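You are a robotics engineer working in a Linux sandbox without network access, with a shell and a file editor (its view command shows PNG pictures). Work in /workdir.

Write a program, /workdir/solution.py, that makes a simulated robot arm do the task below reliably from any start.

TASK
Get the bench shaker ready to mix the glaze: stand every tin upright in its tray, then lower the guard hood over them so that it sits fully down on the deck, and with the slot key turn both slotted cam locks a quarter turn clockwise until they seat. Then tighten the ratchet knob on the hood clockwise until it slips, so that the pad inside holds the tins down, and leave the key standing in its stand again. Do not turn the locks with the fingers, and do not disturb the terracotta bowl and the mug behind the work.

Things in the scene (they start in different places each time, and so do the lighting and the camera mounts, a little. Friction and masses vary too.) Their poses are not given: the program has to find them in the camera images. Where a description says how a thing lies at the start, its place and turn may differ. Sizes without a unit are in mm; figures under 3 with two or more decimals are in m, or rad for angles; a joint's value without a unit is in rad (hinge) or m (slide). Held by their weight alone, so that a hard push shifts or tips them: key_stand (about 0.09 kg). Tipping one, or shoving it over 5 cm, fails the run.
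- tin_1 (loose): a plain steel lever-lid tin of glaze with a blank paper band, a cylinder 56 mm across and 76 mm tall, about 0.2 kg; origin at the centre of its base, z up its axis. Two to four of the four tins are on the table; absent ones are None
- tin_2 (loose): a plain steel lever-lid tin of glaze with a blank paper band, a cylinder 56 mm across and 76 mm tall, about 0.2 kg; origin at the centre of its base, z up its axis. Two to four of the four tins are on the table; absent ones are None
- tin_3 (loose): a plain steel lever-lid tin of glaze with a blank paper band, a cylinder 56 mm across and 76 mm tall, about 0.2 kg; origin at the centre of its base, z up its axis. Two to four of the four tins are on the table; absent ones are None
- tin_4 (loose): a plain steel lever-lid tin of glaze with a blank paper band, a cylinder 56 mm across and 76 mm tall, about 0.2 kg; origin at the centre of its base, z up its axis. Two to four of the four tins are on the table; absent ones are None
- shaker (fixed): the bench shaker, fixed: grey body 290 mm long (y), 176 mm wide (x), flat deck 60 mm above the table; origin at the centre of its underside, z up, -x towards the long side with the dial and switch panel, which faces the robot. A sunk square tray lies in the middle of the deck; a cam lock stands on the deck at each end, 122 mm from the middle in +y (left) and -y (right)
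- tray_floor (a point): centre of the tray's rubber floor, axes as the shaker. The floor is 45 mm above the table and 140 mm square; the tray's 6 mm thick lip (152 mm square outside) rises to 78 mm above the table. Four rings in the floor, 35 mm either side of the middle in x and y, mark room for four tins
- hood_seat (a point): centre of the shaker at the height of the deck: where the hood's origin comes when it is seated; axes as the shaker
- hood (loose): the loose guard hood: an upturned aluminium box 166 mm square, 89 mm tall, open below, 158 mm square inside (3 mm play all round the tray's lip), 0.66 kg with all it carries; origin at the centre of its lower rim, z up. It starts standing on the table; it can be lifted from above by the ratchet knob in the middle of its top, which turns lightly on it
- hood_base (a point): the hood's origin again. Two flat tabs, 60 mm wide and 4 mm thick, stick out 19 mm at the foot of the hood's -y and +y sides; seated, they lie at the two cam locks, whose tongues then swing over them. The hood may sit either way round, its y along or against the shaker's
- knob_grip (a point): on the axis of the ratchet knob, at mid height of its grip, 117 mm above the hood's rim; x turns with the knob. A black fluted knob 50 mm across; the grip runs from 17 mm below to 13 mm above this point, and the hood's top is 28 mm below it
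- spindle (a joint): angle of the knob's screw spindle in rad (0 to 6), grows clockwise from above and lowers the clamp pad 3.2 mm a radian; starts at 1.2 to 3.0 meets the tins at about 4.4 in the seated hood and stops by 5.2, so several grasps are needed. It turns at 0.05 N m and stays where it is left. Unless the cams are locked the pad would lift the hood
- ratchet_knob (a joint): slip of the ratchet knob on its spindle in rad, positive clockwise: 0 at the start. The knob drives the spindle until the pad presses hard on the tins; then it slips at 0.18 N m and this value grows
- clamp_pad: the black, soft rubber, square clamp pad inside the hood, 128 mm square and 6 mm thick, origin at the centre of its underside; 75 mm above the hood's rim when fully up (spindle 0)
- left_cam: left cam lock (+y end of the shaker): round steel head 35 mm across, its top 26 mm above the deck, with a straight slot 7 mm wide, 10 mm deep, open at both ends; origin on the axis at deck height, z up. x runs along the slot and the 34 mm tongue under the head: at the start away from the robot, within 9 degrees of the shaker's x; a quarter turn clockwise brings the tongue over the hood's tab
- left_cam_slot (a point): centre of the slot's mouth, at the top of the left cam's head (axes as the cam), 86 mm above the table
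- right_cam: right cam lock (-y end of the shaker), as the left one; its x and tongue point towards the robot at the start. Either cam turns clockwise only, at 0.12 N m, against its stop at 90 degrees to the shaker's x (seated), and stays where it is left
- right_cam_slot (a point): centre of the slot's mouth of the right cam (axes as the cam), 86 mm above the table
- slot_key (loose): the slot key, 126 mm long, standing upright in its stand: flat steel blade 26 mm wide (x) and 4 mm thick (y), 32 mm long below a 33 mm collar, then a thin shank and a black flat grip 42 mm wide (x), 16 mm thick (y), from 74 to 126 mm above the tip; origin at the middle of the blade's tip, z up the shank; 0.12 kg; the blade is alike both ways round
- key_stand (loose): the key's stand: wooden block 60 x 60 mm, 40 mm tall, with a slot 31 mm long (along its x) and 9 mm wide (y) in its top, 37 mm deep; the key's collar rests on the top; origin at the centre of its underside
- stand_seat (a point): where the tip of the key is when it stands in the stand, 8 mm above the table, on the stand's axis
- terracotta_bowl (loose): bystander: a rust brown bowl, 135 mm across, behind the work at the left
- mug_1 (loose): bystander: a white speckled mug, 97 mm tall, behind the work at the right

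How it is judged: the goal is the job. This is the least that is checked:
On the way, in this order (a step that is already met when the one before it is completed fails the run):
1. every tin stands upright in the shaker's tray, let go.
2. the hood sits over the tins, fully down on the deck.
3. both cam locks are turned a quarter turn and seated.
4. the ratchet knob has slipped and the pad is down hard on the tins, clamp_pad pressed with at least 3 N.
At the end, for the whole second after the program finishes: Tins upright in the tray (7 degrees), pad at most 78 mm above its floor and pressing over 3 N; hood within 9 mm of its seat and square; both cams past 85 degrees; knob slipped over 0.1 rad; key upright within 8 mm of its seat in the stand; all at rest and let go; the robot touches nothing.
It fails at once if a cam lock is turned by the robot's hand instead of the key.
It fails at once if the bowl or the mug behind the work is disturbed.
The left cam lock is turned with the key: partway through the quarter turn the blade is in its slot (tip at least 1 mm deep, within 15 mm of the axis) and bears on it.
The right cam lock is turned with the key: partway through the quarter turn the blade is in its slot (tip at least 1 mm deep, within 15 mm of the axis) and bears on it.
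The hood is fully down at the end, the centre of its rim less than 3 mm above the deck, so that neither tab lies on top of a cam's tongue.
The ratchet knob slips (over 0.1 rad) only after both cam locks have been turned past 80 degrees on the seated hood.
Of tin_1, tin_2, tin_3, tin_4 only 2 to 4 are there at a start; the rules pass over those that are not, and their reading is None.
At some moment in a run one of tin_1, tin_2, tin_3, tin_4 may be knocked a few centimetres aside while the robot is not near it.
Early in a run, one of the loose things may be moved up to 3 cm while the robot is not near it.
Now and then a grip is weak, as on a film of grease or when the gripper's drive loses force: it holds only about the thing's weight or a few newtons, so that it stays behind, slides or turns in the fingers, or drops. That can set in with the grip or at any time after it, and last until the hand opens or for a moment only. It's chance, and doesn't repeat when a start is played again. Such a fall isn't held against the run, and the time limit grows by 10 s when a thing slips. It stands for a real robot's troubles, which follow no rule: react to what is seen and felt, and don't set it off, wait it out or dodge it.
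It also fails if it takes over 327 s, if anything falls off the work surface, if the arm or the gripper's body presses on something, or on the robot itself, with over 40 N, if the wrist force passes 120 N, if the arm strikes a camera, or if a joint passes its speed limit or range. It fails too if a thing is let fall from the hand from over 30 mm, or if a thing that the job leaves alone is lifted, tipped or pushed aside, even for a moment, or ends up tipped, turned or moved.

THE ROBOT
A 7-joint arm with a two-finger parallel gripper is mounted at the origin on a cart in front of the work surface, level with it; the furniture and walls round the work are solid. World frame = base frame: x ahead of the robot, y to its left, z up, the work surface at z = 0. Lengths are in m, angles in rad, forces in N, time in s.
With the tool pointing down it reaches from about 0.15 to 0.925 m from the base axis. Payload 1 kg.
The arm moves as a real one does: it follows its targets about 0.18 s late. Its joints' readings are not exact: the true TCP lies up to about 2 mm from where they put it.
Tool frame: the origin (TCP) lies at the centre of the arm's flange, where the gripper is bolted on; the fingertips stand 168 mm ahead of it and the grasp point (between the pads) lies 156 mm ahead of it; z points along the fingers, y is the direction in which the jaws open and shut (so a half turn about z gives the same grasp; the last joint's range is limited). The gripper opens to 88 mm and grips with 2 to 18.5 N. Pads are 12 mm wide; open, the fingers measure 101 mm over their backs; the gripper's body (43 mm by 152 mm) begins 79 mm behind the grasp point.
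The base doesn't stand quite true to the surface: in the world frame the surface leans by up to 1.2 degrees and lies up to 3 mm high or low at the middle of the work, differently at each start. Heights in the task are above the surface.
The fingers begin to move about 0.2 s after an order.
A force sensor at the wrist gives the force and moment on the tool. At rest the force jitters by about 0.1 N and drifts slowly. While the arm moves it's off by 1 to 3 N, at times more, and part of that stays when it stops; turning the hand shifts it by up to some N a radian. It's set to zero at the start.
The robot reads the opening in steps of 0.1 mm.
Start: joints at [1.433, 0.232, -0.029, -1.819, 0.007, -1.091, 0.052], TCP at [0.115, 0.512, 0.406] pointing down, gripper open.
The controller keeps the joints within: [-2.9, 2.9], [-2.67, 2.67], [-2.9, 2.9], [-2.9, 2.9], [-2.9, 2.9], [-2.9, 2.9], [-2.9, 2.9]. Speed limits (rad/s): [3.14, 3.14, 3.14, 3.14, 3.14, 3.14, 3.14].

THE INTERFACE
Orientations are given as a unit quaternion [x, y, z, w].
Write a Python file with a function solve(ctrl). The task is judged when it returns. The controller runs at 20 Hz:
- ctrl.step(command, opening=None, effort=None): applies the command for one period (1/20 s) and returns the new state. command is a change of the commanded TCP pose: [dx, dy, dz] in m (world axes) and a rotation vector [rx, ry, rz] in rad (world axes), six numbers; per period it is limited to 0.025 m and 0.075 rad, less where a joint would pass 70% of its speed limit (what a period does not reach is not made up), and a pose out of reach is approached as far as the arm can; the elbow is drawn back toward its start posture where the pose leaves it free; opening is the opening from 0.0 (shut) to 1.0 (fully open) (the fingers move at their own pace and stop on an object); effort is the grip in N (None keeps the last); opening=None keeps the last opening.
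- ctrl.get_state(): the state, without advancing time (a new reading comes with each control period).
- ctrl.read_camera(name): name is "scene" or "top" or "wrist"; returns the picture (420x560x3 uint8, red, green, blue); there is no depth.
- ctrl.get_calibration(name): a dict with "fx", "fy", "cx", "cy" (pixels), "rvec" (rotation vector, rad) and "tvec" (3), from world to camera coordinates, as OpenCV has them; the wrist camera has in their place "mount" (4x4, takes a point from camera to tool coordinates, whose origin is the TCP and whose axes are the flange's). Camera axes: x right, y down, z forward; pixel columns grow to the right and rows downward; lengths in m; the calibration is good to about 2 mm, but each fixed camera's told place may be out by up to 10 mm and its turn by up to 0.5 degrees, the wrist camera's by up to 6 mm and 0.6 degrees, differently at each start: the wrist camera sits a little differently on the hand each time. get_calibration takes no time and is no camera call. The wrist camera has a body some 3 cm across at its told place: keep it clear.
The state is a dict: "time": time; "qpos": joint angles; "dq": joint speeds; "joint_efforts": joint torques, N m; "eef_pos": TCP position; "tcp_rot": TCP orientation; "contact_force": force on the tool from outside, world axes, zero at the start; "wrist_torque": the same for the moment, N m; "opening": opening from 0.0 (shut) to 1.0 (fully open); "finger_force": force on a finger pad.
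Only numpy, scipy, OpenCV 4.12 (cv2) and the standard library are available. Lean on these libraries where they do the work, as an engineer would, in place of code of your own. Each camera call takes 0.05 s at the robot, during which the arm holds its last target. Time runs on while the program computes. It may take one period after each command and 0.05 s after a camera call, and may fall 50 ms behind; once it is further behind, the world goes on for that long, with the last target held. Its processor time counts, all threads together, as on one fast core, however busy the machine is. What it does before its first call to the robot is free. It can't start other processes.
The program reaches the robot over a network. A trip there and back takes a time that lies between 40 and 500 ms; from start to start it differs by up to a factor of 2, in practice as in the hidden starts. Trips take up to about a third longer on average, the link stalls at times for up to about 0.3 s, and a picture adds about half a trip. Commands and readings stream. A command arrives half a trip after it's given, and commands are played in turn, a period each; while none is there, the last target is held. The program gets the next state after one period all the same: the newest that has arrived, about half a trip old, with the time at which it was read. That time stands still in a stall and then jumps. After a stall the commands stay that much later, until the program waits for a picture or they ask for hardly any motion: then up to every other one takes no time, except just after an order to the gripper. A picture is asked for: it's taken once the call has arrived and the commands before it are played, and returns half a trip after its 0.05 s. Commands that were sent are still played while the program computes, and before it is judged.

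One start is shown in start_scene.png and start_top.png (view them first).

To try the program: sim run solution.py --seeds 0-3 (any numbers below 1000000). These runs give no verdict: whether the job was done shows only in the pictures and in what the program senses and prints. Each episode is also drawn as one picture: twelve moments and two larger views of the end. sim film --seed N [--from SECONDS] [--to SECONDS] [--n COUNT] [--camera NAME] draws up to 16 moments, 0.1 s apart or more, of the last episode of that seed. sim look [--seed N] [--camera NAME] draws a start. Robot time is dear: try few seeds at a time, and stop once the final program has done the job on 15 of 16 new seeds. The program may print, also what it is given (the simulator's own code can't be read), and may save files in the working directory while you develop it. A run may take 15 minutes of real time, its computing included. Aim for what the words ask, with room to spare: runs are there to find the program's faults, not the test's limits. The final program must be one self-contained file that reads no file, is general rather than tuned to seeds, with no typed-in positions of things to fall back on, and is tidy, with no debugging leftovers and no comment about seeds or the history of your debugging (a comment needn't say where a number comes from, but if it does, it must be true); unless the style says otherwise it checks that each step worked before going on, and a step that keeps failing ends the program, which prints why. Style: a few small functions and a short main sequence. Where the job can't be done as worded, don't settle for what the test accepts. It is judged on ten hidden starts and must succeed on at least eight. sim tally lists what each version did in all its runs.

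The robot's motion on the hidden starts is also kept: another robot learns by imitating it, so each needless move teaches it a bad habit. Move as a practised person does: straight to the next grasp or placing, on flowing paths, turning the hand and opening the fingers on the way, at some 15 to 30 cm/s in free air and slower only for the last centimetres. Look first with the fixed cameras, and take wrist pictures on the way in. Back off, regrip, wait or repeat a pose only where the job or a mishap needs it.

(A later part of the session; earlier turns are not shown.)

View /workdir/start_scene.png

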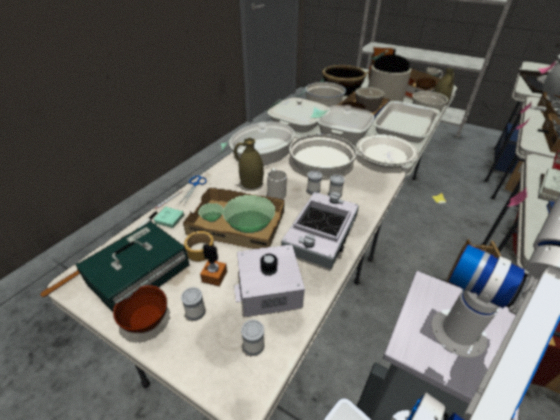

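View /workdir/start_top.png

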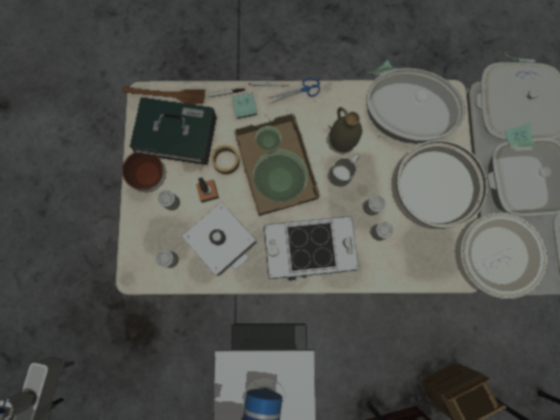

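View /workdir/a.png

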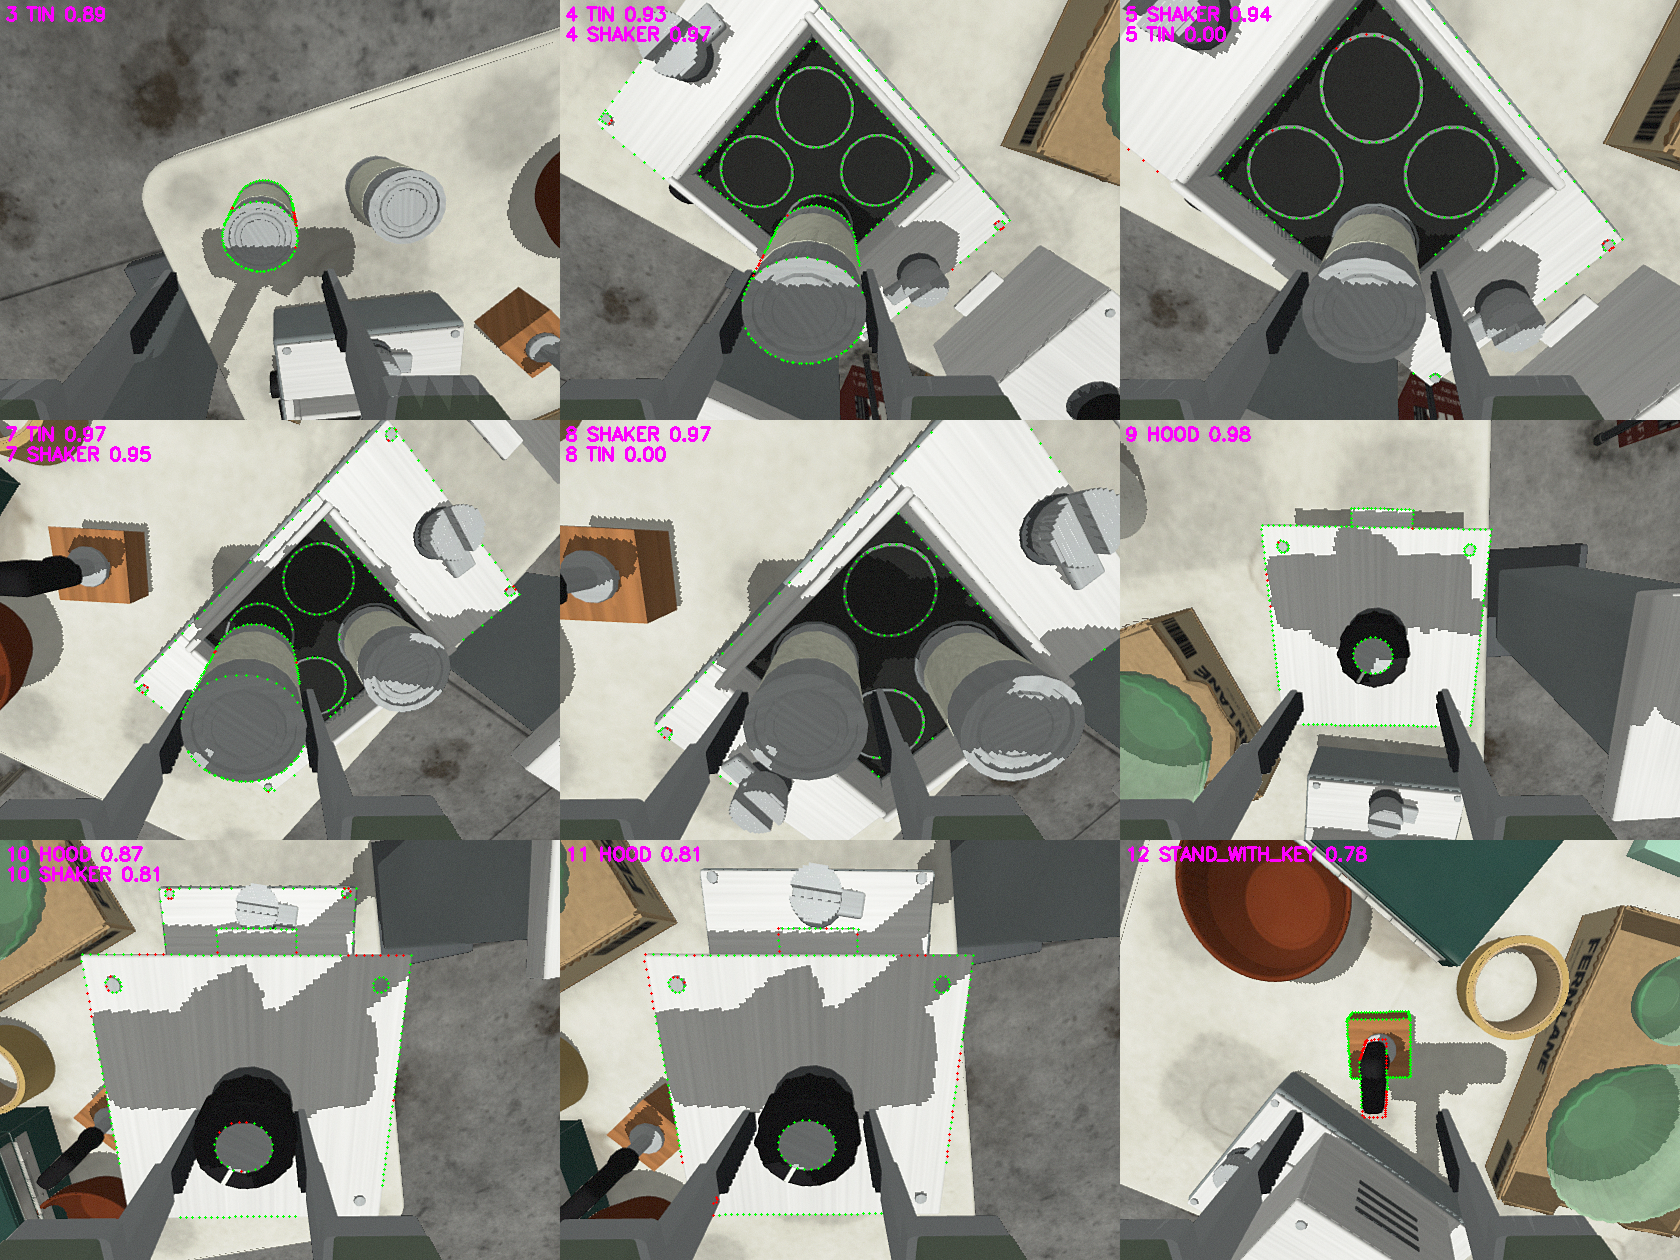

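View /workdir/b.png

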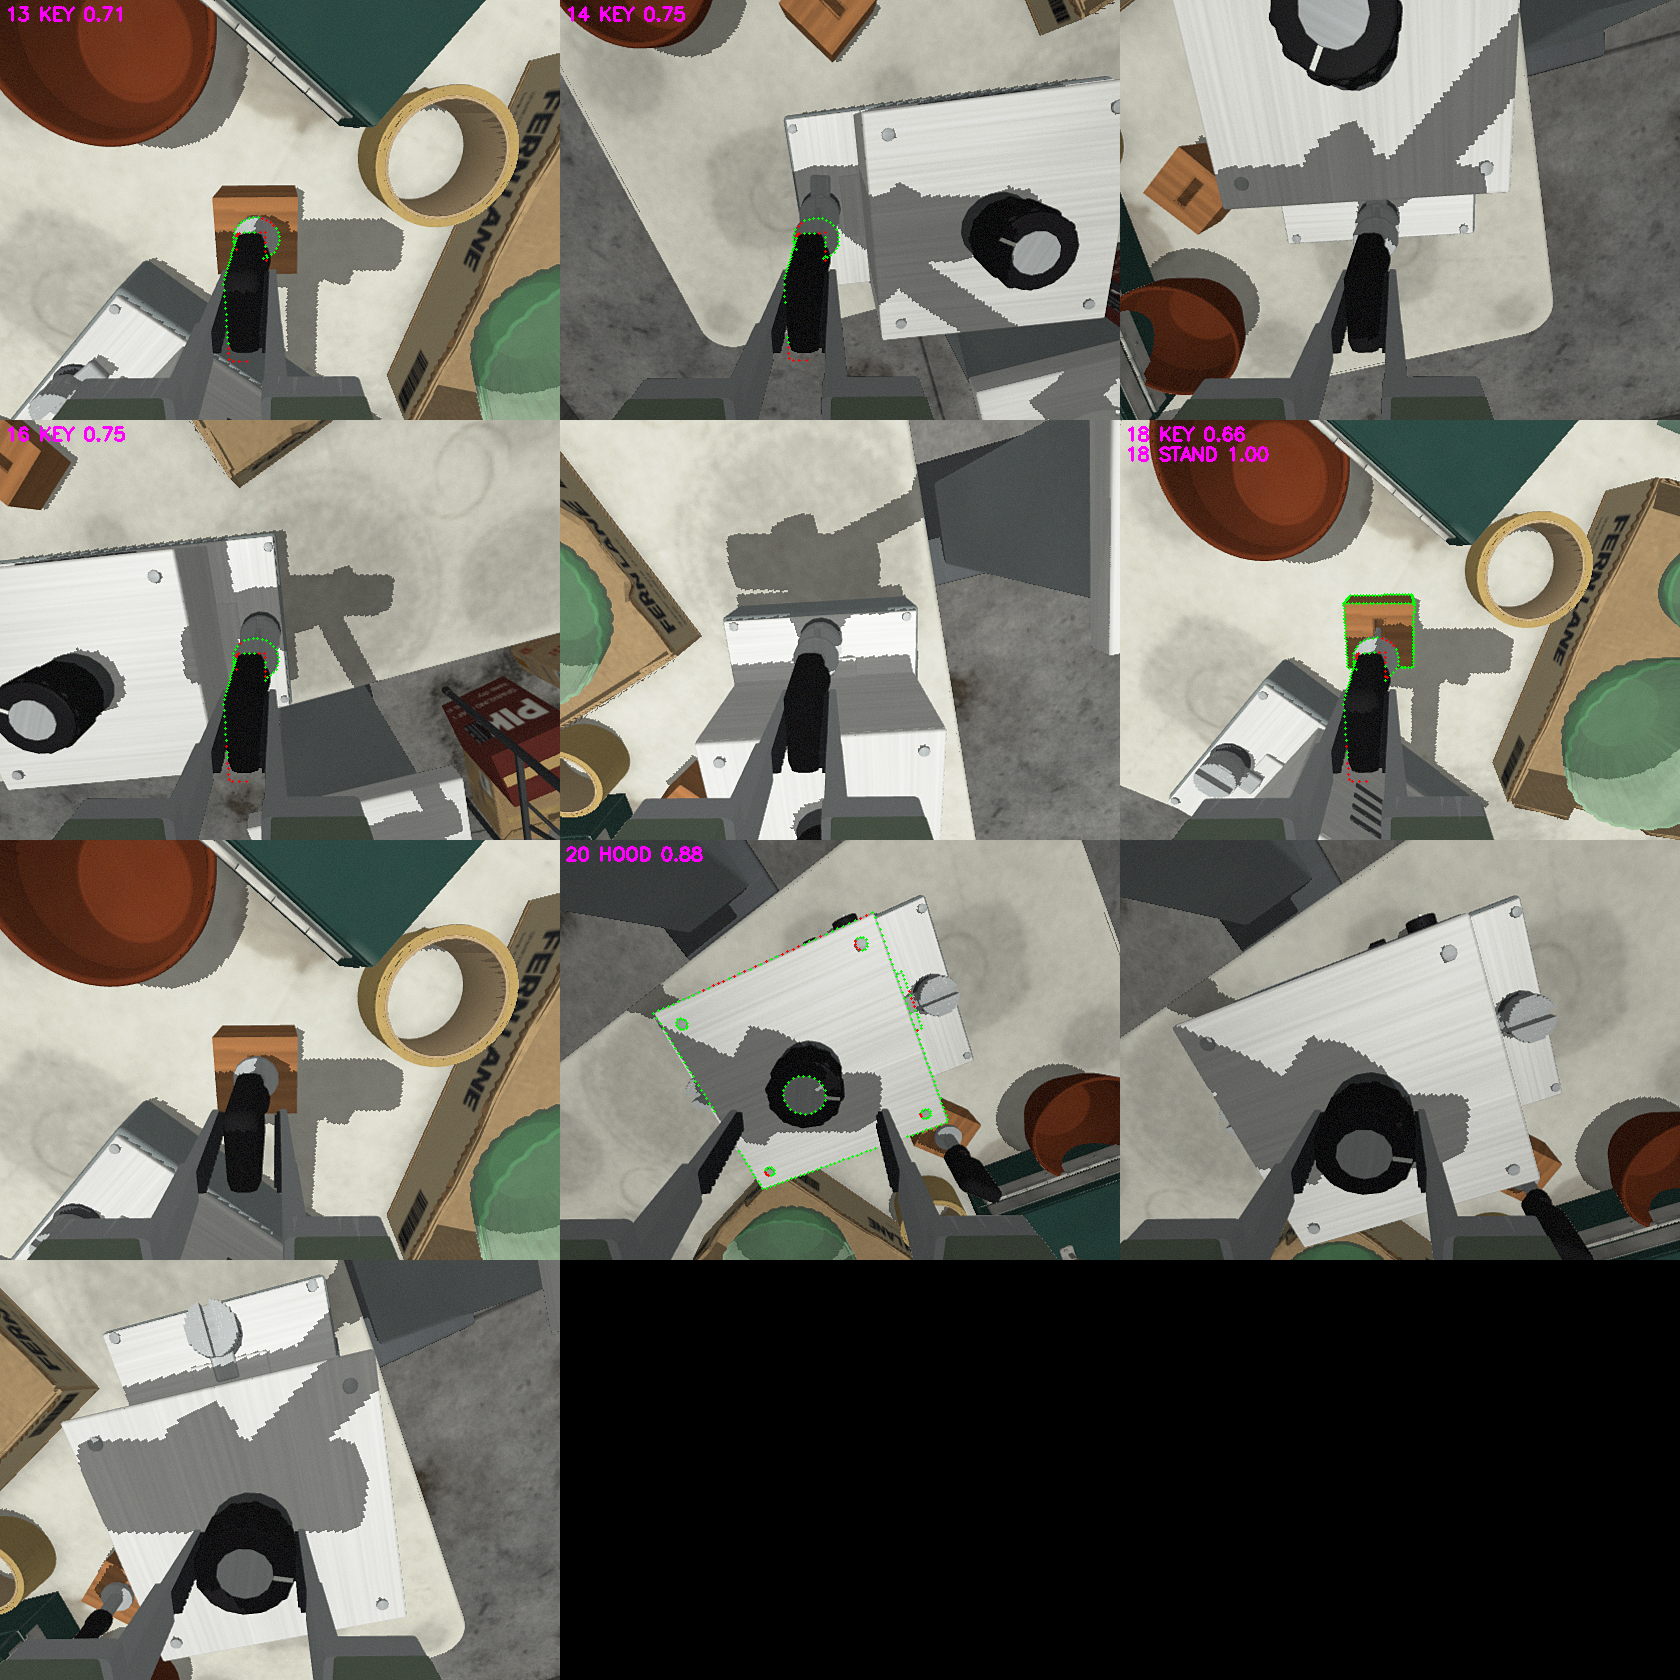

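```bash
cd /workdir; cat > t3.py <<'E'
exec(open('show.py').read())
L=load(0)
F={(f['pic'],f['name']):f for f in L['fits']}
def pv(i):
    p=L['pics'][i]; return View(p['im'],p['cal'],p['cam'])
def hand(s):
    t=frame(*s['eef_pos']); t[:3,:3]=Rotation.from_quat(s['tcp_rot']).as_matrix(); return t@TOOL_TO_HAND
H=F[11,'HOOD']['pose']
for i in (11,14,15,16,17,20,21,22):
    v=pv(i); p=L['pics'][i]; v.solids=[(hand(p['b']),gripper_solid(p['b']['opening']*.088))]
    f=v.fit(HOOD,H,spread(2,.5,.1,2),reaches=(6,3,2,2)); print(i,f.support,to_twist(inv(H)@f.pose)/MM,'travel',to_twist(inv(hand(p['a']))@hand(p['b']))/MM,p['b']['time']-p['a']['time'])
for i in(3,6,9,12): p=L['pics'][i]; print(i,'travel',to_twist(inv(hand(p['a']))@hand(p['b']))/MM,p['b']['time']-p['a']['time'])
S=F[10,'SHAKER']['pose']
for c,o,s in L['steps']:
    if 34<s['time']<35 or 42.2<s['time']<43: print(round(s['time'],2),round(yaw_of(inv(S)@hand(s))/DEG,1),round(s['wrist_torque'][2],3),end=' | ')
z=lambda i,y0,y1,x0,x1,k:cv2.resize(np.clip((L['pics'][i]['im'][y0:y1,x0:x1]/255.)**.5*255,0,255).astype(np.uint8),None,fx=k,fy=k,interpolation=cv2.INTER_CUBIC)
save('a.png',np.vstack([np.hstack([z(i,170,370,205,305,4) for i in(19,14,16,18)]),np.hstack([z(7,70,170,0,200,4),z(8,80,180,0,200,4)])]))
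# side picture of key from scene camera is too coarse; list group residuals of the shaker instead
groups={'rings':[circle(29.3,45.5,LIGHT_LINE,40,a) for a in SPOTS],'floor':[rectangle(70,70,45,DARK_INSIDE,7)],'plate':[rectangle(84.8,141.6,60,LIGHT_INSIDE,9)],'screws':[circle(3.8,61,DARK_INSIDE,8,a) for a in corners(76.2,137.5)],'head':[circle(17.5,86,ANY,32,(0,y)) for y in(122,-122)]}
print()
for i in(4,5,7,8,10):
    f=F[i,'SHAKER']; v=view(L,f); print(i,end=' ')
    for n,g in groups.items():
        e=v.visible_edges(shape(g,boxes=LIP),f['pose'])
        if len(e): o,fo,_=v.snap(e,f['pose'],2); print(n,len(e),np.percentile(o[fo],[20,50,80]),end=' ')
    print()
groups={'top':[rectangle(82.5,82.5,89)],'cap':[circle(13,130.5,LIGHT_INSIDE,24)],'tabs':TABS,'screws':[circle(4,90,DARK_INSIDE,12,a) for a in corners(68,68)]}
for i in(9,10,11,20):
    f=F[i,'HOOD']; v=view(L,f); print(i,end=' ')
    for n,g in groups.items():
        e=v.visible_edges(shape(g,boxes=HOOD_BULK),f['pose'])
        if len(e): o,fo,_=v.snap(e,f['pose'],3); print(n,len(e),np.percentile(o[fo],[20,50,80]),end=' ')
    print()
E
python3 t3.py
```

View /workdir/a.png

```text
11 0.8038277511961722 [ 0.   -0.01  0.   -0.04 -0.03 -0.16] travel [-0.17  0.3   0.37  0.83  0.52 -0.01] 0.11659999999999826
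14 0.9234234234234234 [ 1.13 -0.17  0.24  3.   -1.1  -1.03] travel [-0.03  0.08 -0.07  0.13  0.24  0.21] 0.258300000000002
15 0.7874015748031497 [ 0.51  0.38  0.03  1.19 -0.28 -5.42] travel [-0.12 -0.25 -0.18 -0.38  0.13 32.45] 0.11669999999999447
16 0.8796992481203008 [-0.28 -0.82  0.92  0.06 -0.81 -1.04] travel [-0.04 -0.07 -0.16 -0.23  0.3  -0.19] 0.11669999999999447
17 0.8734177215189873 [ 0.18 -0.03 -0.29  0.6   0.11 -5.08] travel [-0.1   0.25  0.14  0.63  0.36 30.49] 0.10829999999999984
20 0.8506224066390041 [  2.59   1.     0.42   1.72   1.64 -21.81] travel [  7.93  10.71   0.2    0.1    0.43 138.42] 0.216700000000003
21 0.9364161849710982 [ 0.56 -0.01  0.59  1.64  0.9  -0.7 ] travel [-0.04 -0.01  0.06  0.12 -0.09 -0.04] 0.11670000000000158
22 0.8489583333333334 [ -0.69  -0.22   0.81  -0.72   0.7  -19.7 ] travel [ 0.   -0.01  0.01 -0.05  0.05 -0.02] 0.10829999999999984
3 travel [  0.64 -10.71  -3.33   1.3   -0.74  -1.63] 0.11670000000000025
6 travel [ 7.16  6.91 -1.25  0.05  1.09 -4.78] 0.11660000000000004
9 travel [ 13.04  -2.54   0.75   0.32  -0.23 -25.69] 0.10829999999999984
12 travel [-0.26 -0.03 -6.84  0.39  1.62  3.72] 0.11669999999999803
34.03 -92.9 0.056 | 34.08 -93.9 0.058 | 34.13 -94.9 0.063 | 34.18 -95.8 0.06 | 34.23 -96.6 0.057 | 34.28 -97.3 0.056 | 34.33 -97.8 0.057 | 34.38 -98.2 0.051 | 34.43 -98.5 0.08 | 34.48 -98.7 0.105 | 34.53 -98.8 0.102 | 34.58 -98.9 0.128 | 34.63 -98.9 0.128 | 34.68 -98.9 0.105 | 34.73 -99.0 0.111 | 34.78 -99.0 0.118 | 34.83 -99.0 0.109 | 34.88 -99.0 0.105 | 34.93 -98.8 0.075 | 34.98 -98.4 0.026 | 42.22 -95.4 0.057 | 42.27 -96.3 0.055 | 42.32 -97.0 0.055 | 42.37 -97.6 0.056 | 42.42 -98.1 0.063 | 42.47 -98.4 0.062 | 42.52 -98.6 0.082 | 42.57 -98.7 0.1 | 42.62 -98.8 0.115 | 42.67 -98.9 0.118 | 42.72 -98.9 0.124 | 42.77 -98.9 0.129 | 42.82 -98.9 0.126 | 42.87 -99.0 0.123 | 42.92 -98.9 0.124 | 42.97 -98.8 0.096 | 
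4 rings 128 [-0.16 -0.02  0.11] floor 62 [0.11 0.21 0.4 ] plate 58 [-0.62 -0.18 -0.04] screws 16 [0.21 0.63 1.25] head 64 [-0.31  0.16  0.7 ] 
5 rings 120 [-0.33 -0.03  0.3 ] floor 60 [-0.01  0.15  0.48] plate 37 [-0.45 -0.12 -0.  ] screws 12 [0.47 0.78 1.07] head 31 [-0.38  0.53  0.97] 
7 rings 77 [-0.13 -0.01  0.08] floor 19 [0.16 0.25 0.31] plate 63 [-0.28 -0.13  0.16] screws 28 [0.05 0.49 0.98] head 32 [-0.27  0.22  0.8 ] 
8 rings 55 [-0.28  0.03  0.35] floor 17 [0.11 0.2  0.33] plate 46 [-0.19 -0.02  0.37] screws 8 [0.06 0.65 1.11] head 31 [-0.17  0.13  0.65] 
10 plate 30 [-0.41 -0.04  0.2 ] screws 16 [0.49 0.84 1.07] head 24 [-0.7   0.04  0.48] 
9 top 146 [-0.42  0.01  0.28] cap 24 [-0.55 -0.26  0.12] tabs 24 [-0.5  -0.2  -0.05] screws 24 [-0.05  0.25  0.55] 
10 top 128 [-0.44 -0.02  0.24] cap 24 [-0.96 -0.29  0.68] tabs 24 [-0.48 -0.2   0.19] screws 24 [-0.33  0.24  0.67] 
11 top 133 [-0.87  0.    0.14] cap 24 [-0.5  -0.2   0.27] tabs 24 [-0.55  0.2   0.76] screws 28 [-0.23  0.24  0.83] 
20 top 150 [-0.62 -0.06  0.38] cap 24 [-0.57 -0.24 -0.03] tabs 18 [-0.29  0.08  1.11] screws 48 [-0.22  0.29  0.92]
```

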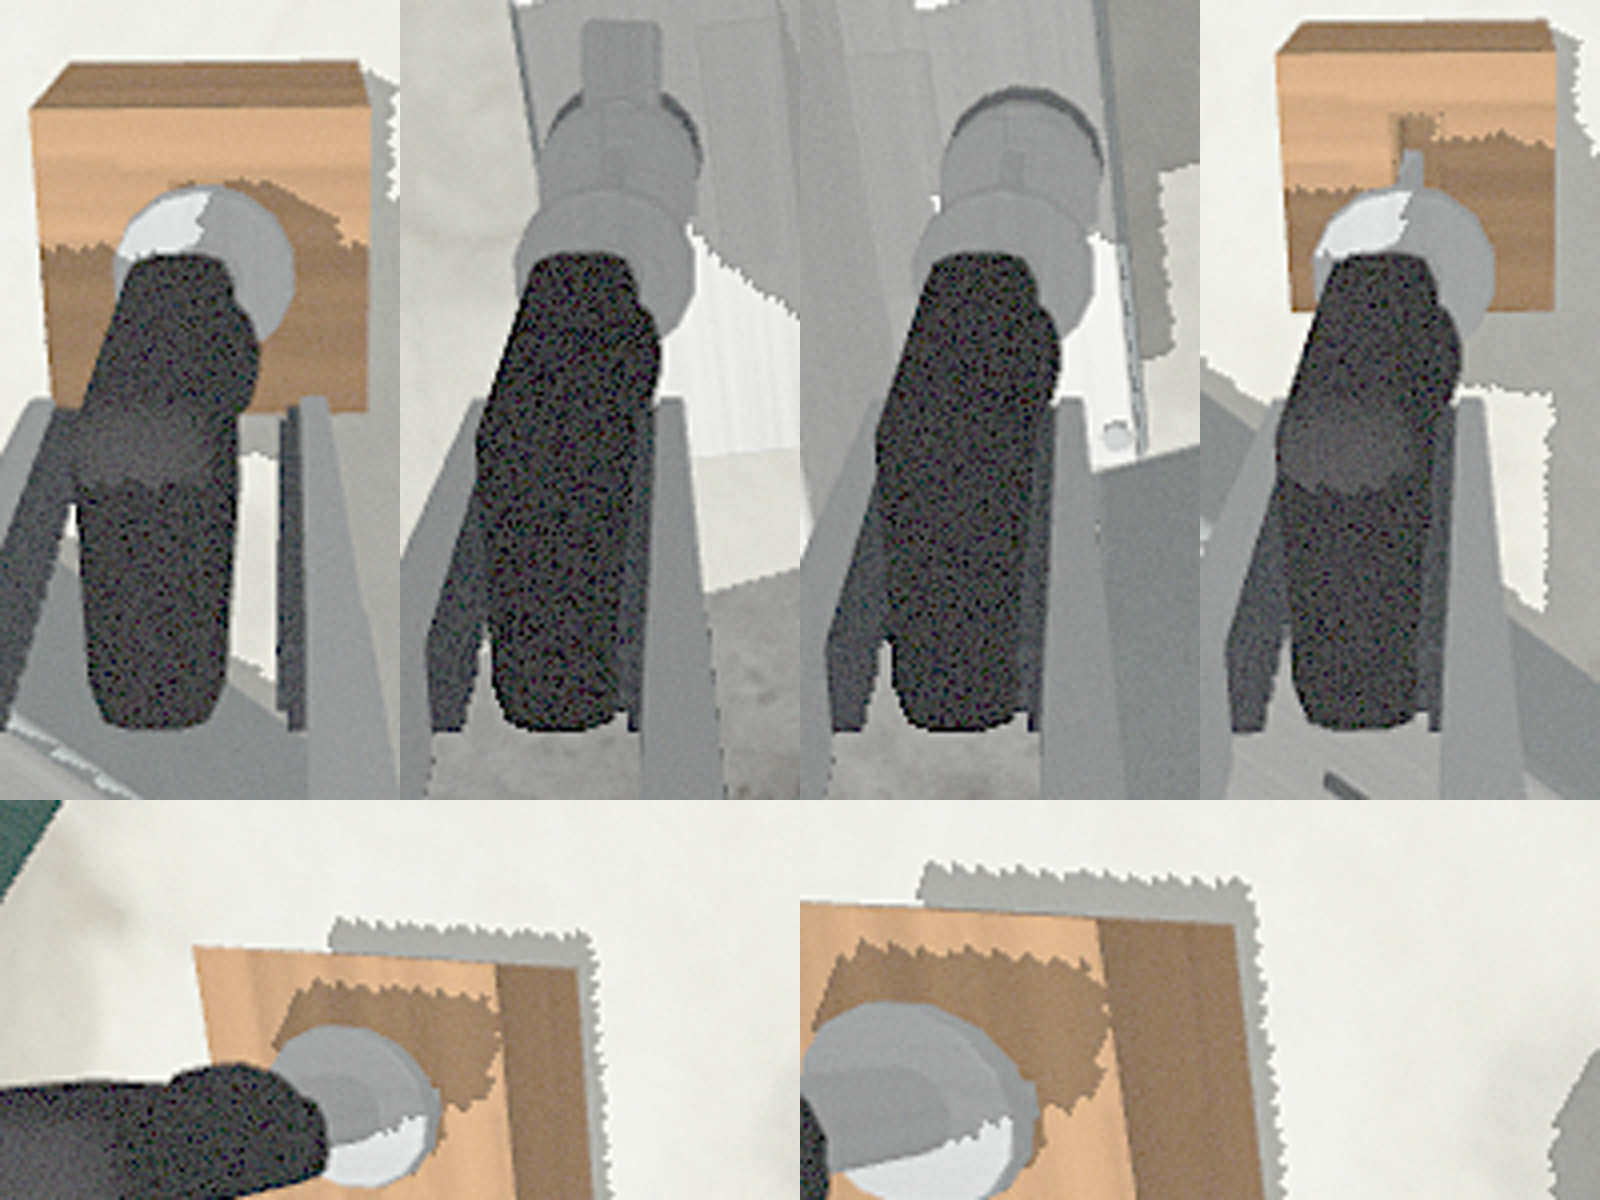

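```bash
cd /workdir; cat > t4.py <<'E'
exec(open('show.py').read())
from scipy.optimize import minimize
L=load(0)
F={(f['pic'],f['name']):f for f in L['fits']}
def hand(s):
    t=frame(*s['eef_pos']); t[:3,:3]=Rotation.from_quat(s['tcp_rot']).as_matrix(); return t@TOOL_TO_HAND
St=F[18,'STAND']['pose']; V=[]
for i in (7,8,12,13,10,11):
    p=L['pics'][i]; v=View(p['im'],p['cal'],p['cam'],[(hand(p['b']),gripper_solid(p['b']['opening']*.088))])
    if i in(10,11): continue
    f=v.fit(shape([rectangle(30,30,40,pitch=3)],[block(30,30,0,40)],[box(22,9,80,135)]),St,spread(3,2,.1,1)); print(i,f.support,to_twist(inv(St)@f.pose)/MM); V.append((v,raised(f.pose,.008)))
def mk(p):
    tx,ty,zt,zb,r,d0,d1,cr,cz,bx=p
    g=np.vstack([block(tx,ty,126,126)[0],block(21,ty,zt,zb)[0],block(bx,8,zt,zb)[0],drum(r,d0,d1)[0]])
    return shape([circle(cr,cz)],[(g,DARK_INSIDE)],[box(19,6.5,86,123),box(7,7,76,90)])
def cost(p):
    K=mk(p); c=0
    for v,P in V:
        e=v.visible_edges(K,P); o,fo,_=v.snap(e,P,3); c+=np.mean(np.where(fo,np.minimum(abs(o),2),2))
    return c/len(V)
p=np.array([18,6,123,84,10.5,75,82,16.5,35,18.]); print(cost(p))
for it in range(4):
    for j in range(len(p)):
        c=[(cost(p+np.eye(len(p))[j]*d),d) for d in(-3,-1.5,-.5,0,.5,1.5,3)]; p[j]+=min(c)[1]
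    print(p,cost(p))
ims=[]
for v,P in V:
    e=v.visible_edges(mk(p),P); uv=v.project(apply(P,e[:,:3])); c=v.project(apply(P,np.array([[0,0,.07]])))[0]; x0=int(max(c[0]-70,0)); y0=int(max(c[1]-90,0))
    im=cv2.resize(np.repeat((255*(v.grey[y0:y0+200,x0:x0+130,None]/255)**.5).astype(np.uint8),3,2),None,fx=3,fy=3)
    for u in uv: cv2.circle(im,tuple(np.round((u-[x0,y0])*3+1).astype(int).tolist()),1,(255,0,0))
    ims.append(im)
save('a.png',np.hstack(ims))
E
python3 t4.py
```

View /workdir/a.png

```text
7 1.0 [ 1.59  2.28  0.82 -0.   -0.3   5.61]
8 1.0 [ 0.45  1.22  0.7   0.1  -0.31  3.15]
12 1.0 [ 0.    0.06  0.55 -0.02  0.22  0.05]
13 1.0 [ 0.02 -0.06  0.36 -0.05  0.39 -1.2 ]
0.8932035242313989
[ 15.    6.  122.5  81.    7.5  73.5  79.   16.5  34.5  16.5] 0.7116444825463311
[ 16.5   6.  122.5  79.5   7.5  73.5  76.   16.5  34.5  16.5] 0.6578447062809174
[ 13.5   6.  122.   79.    7.5  70.5  73.   16.5  34.5  16.5] 0.6495399169298854
[ 15.    6.  122.   79.    4.5  67.5  70.   16.5  34.5  16.5] 0.6386236435190278
```

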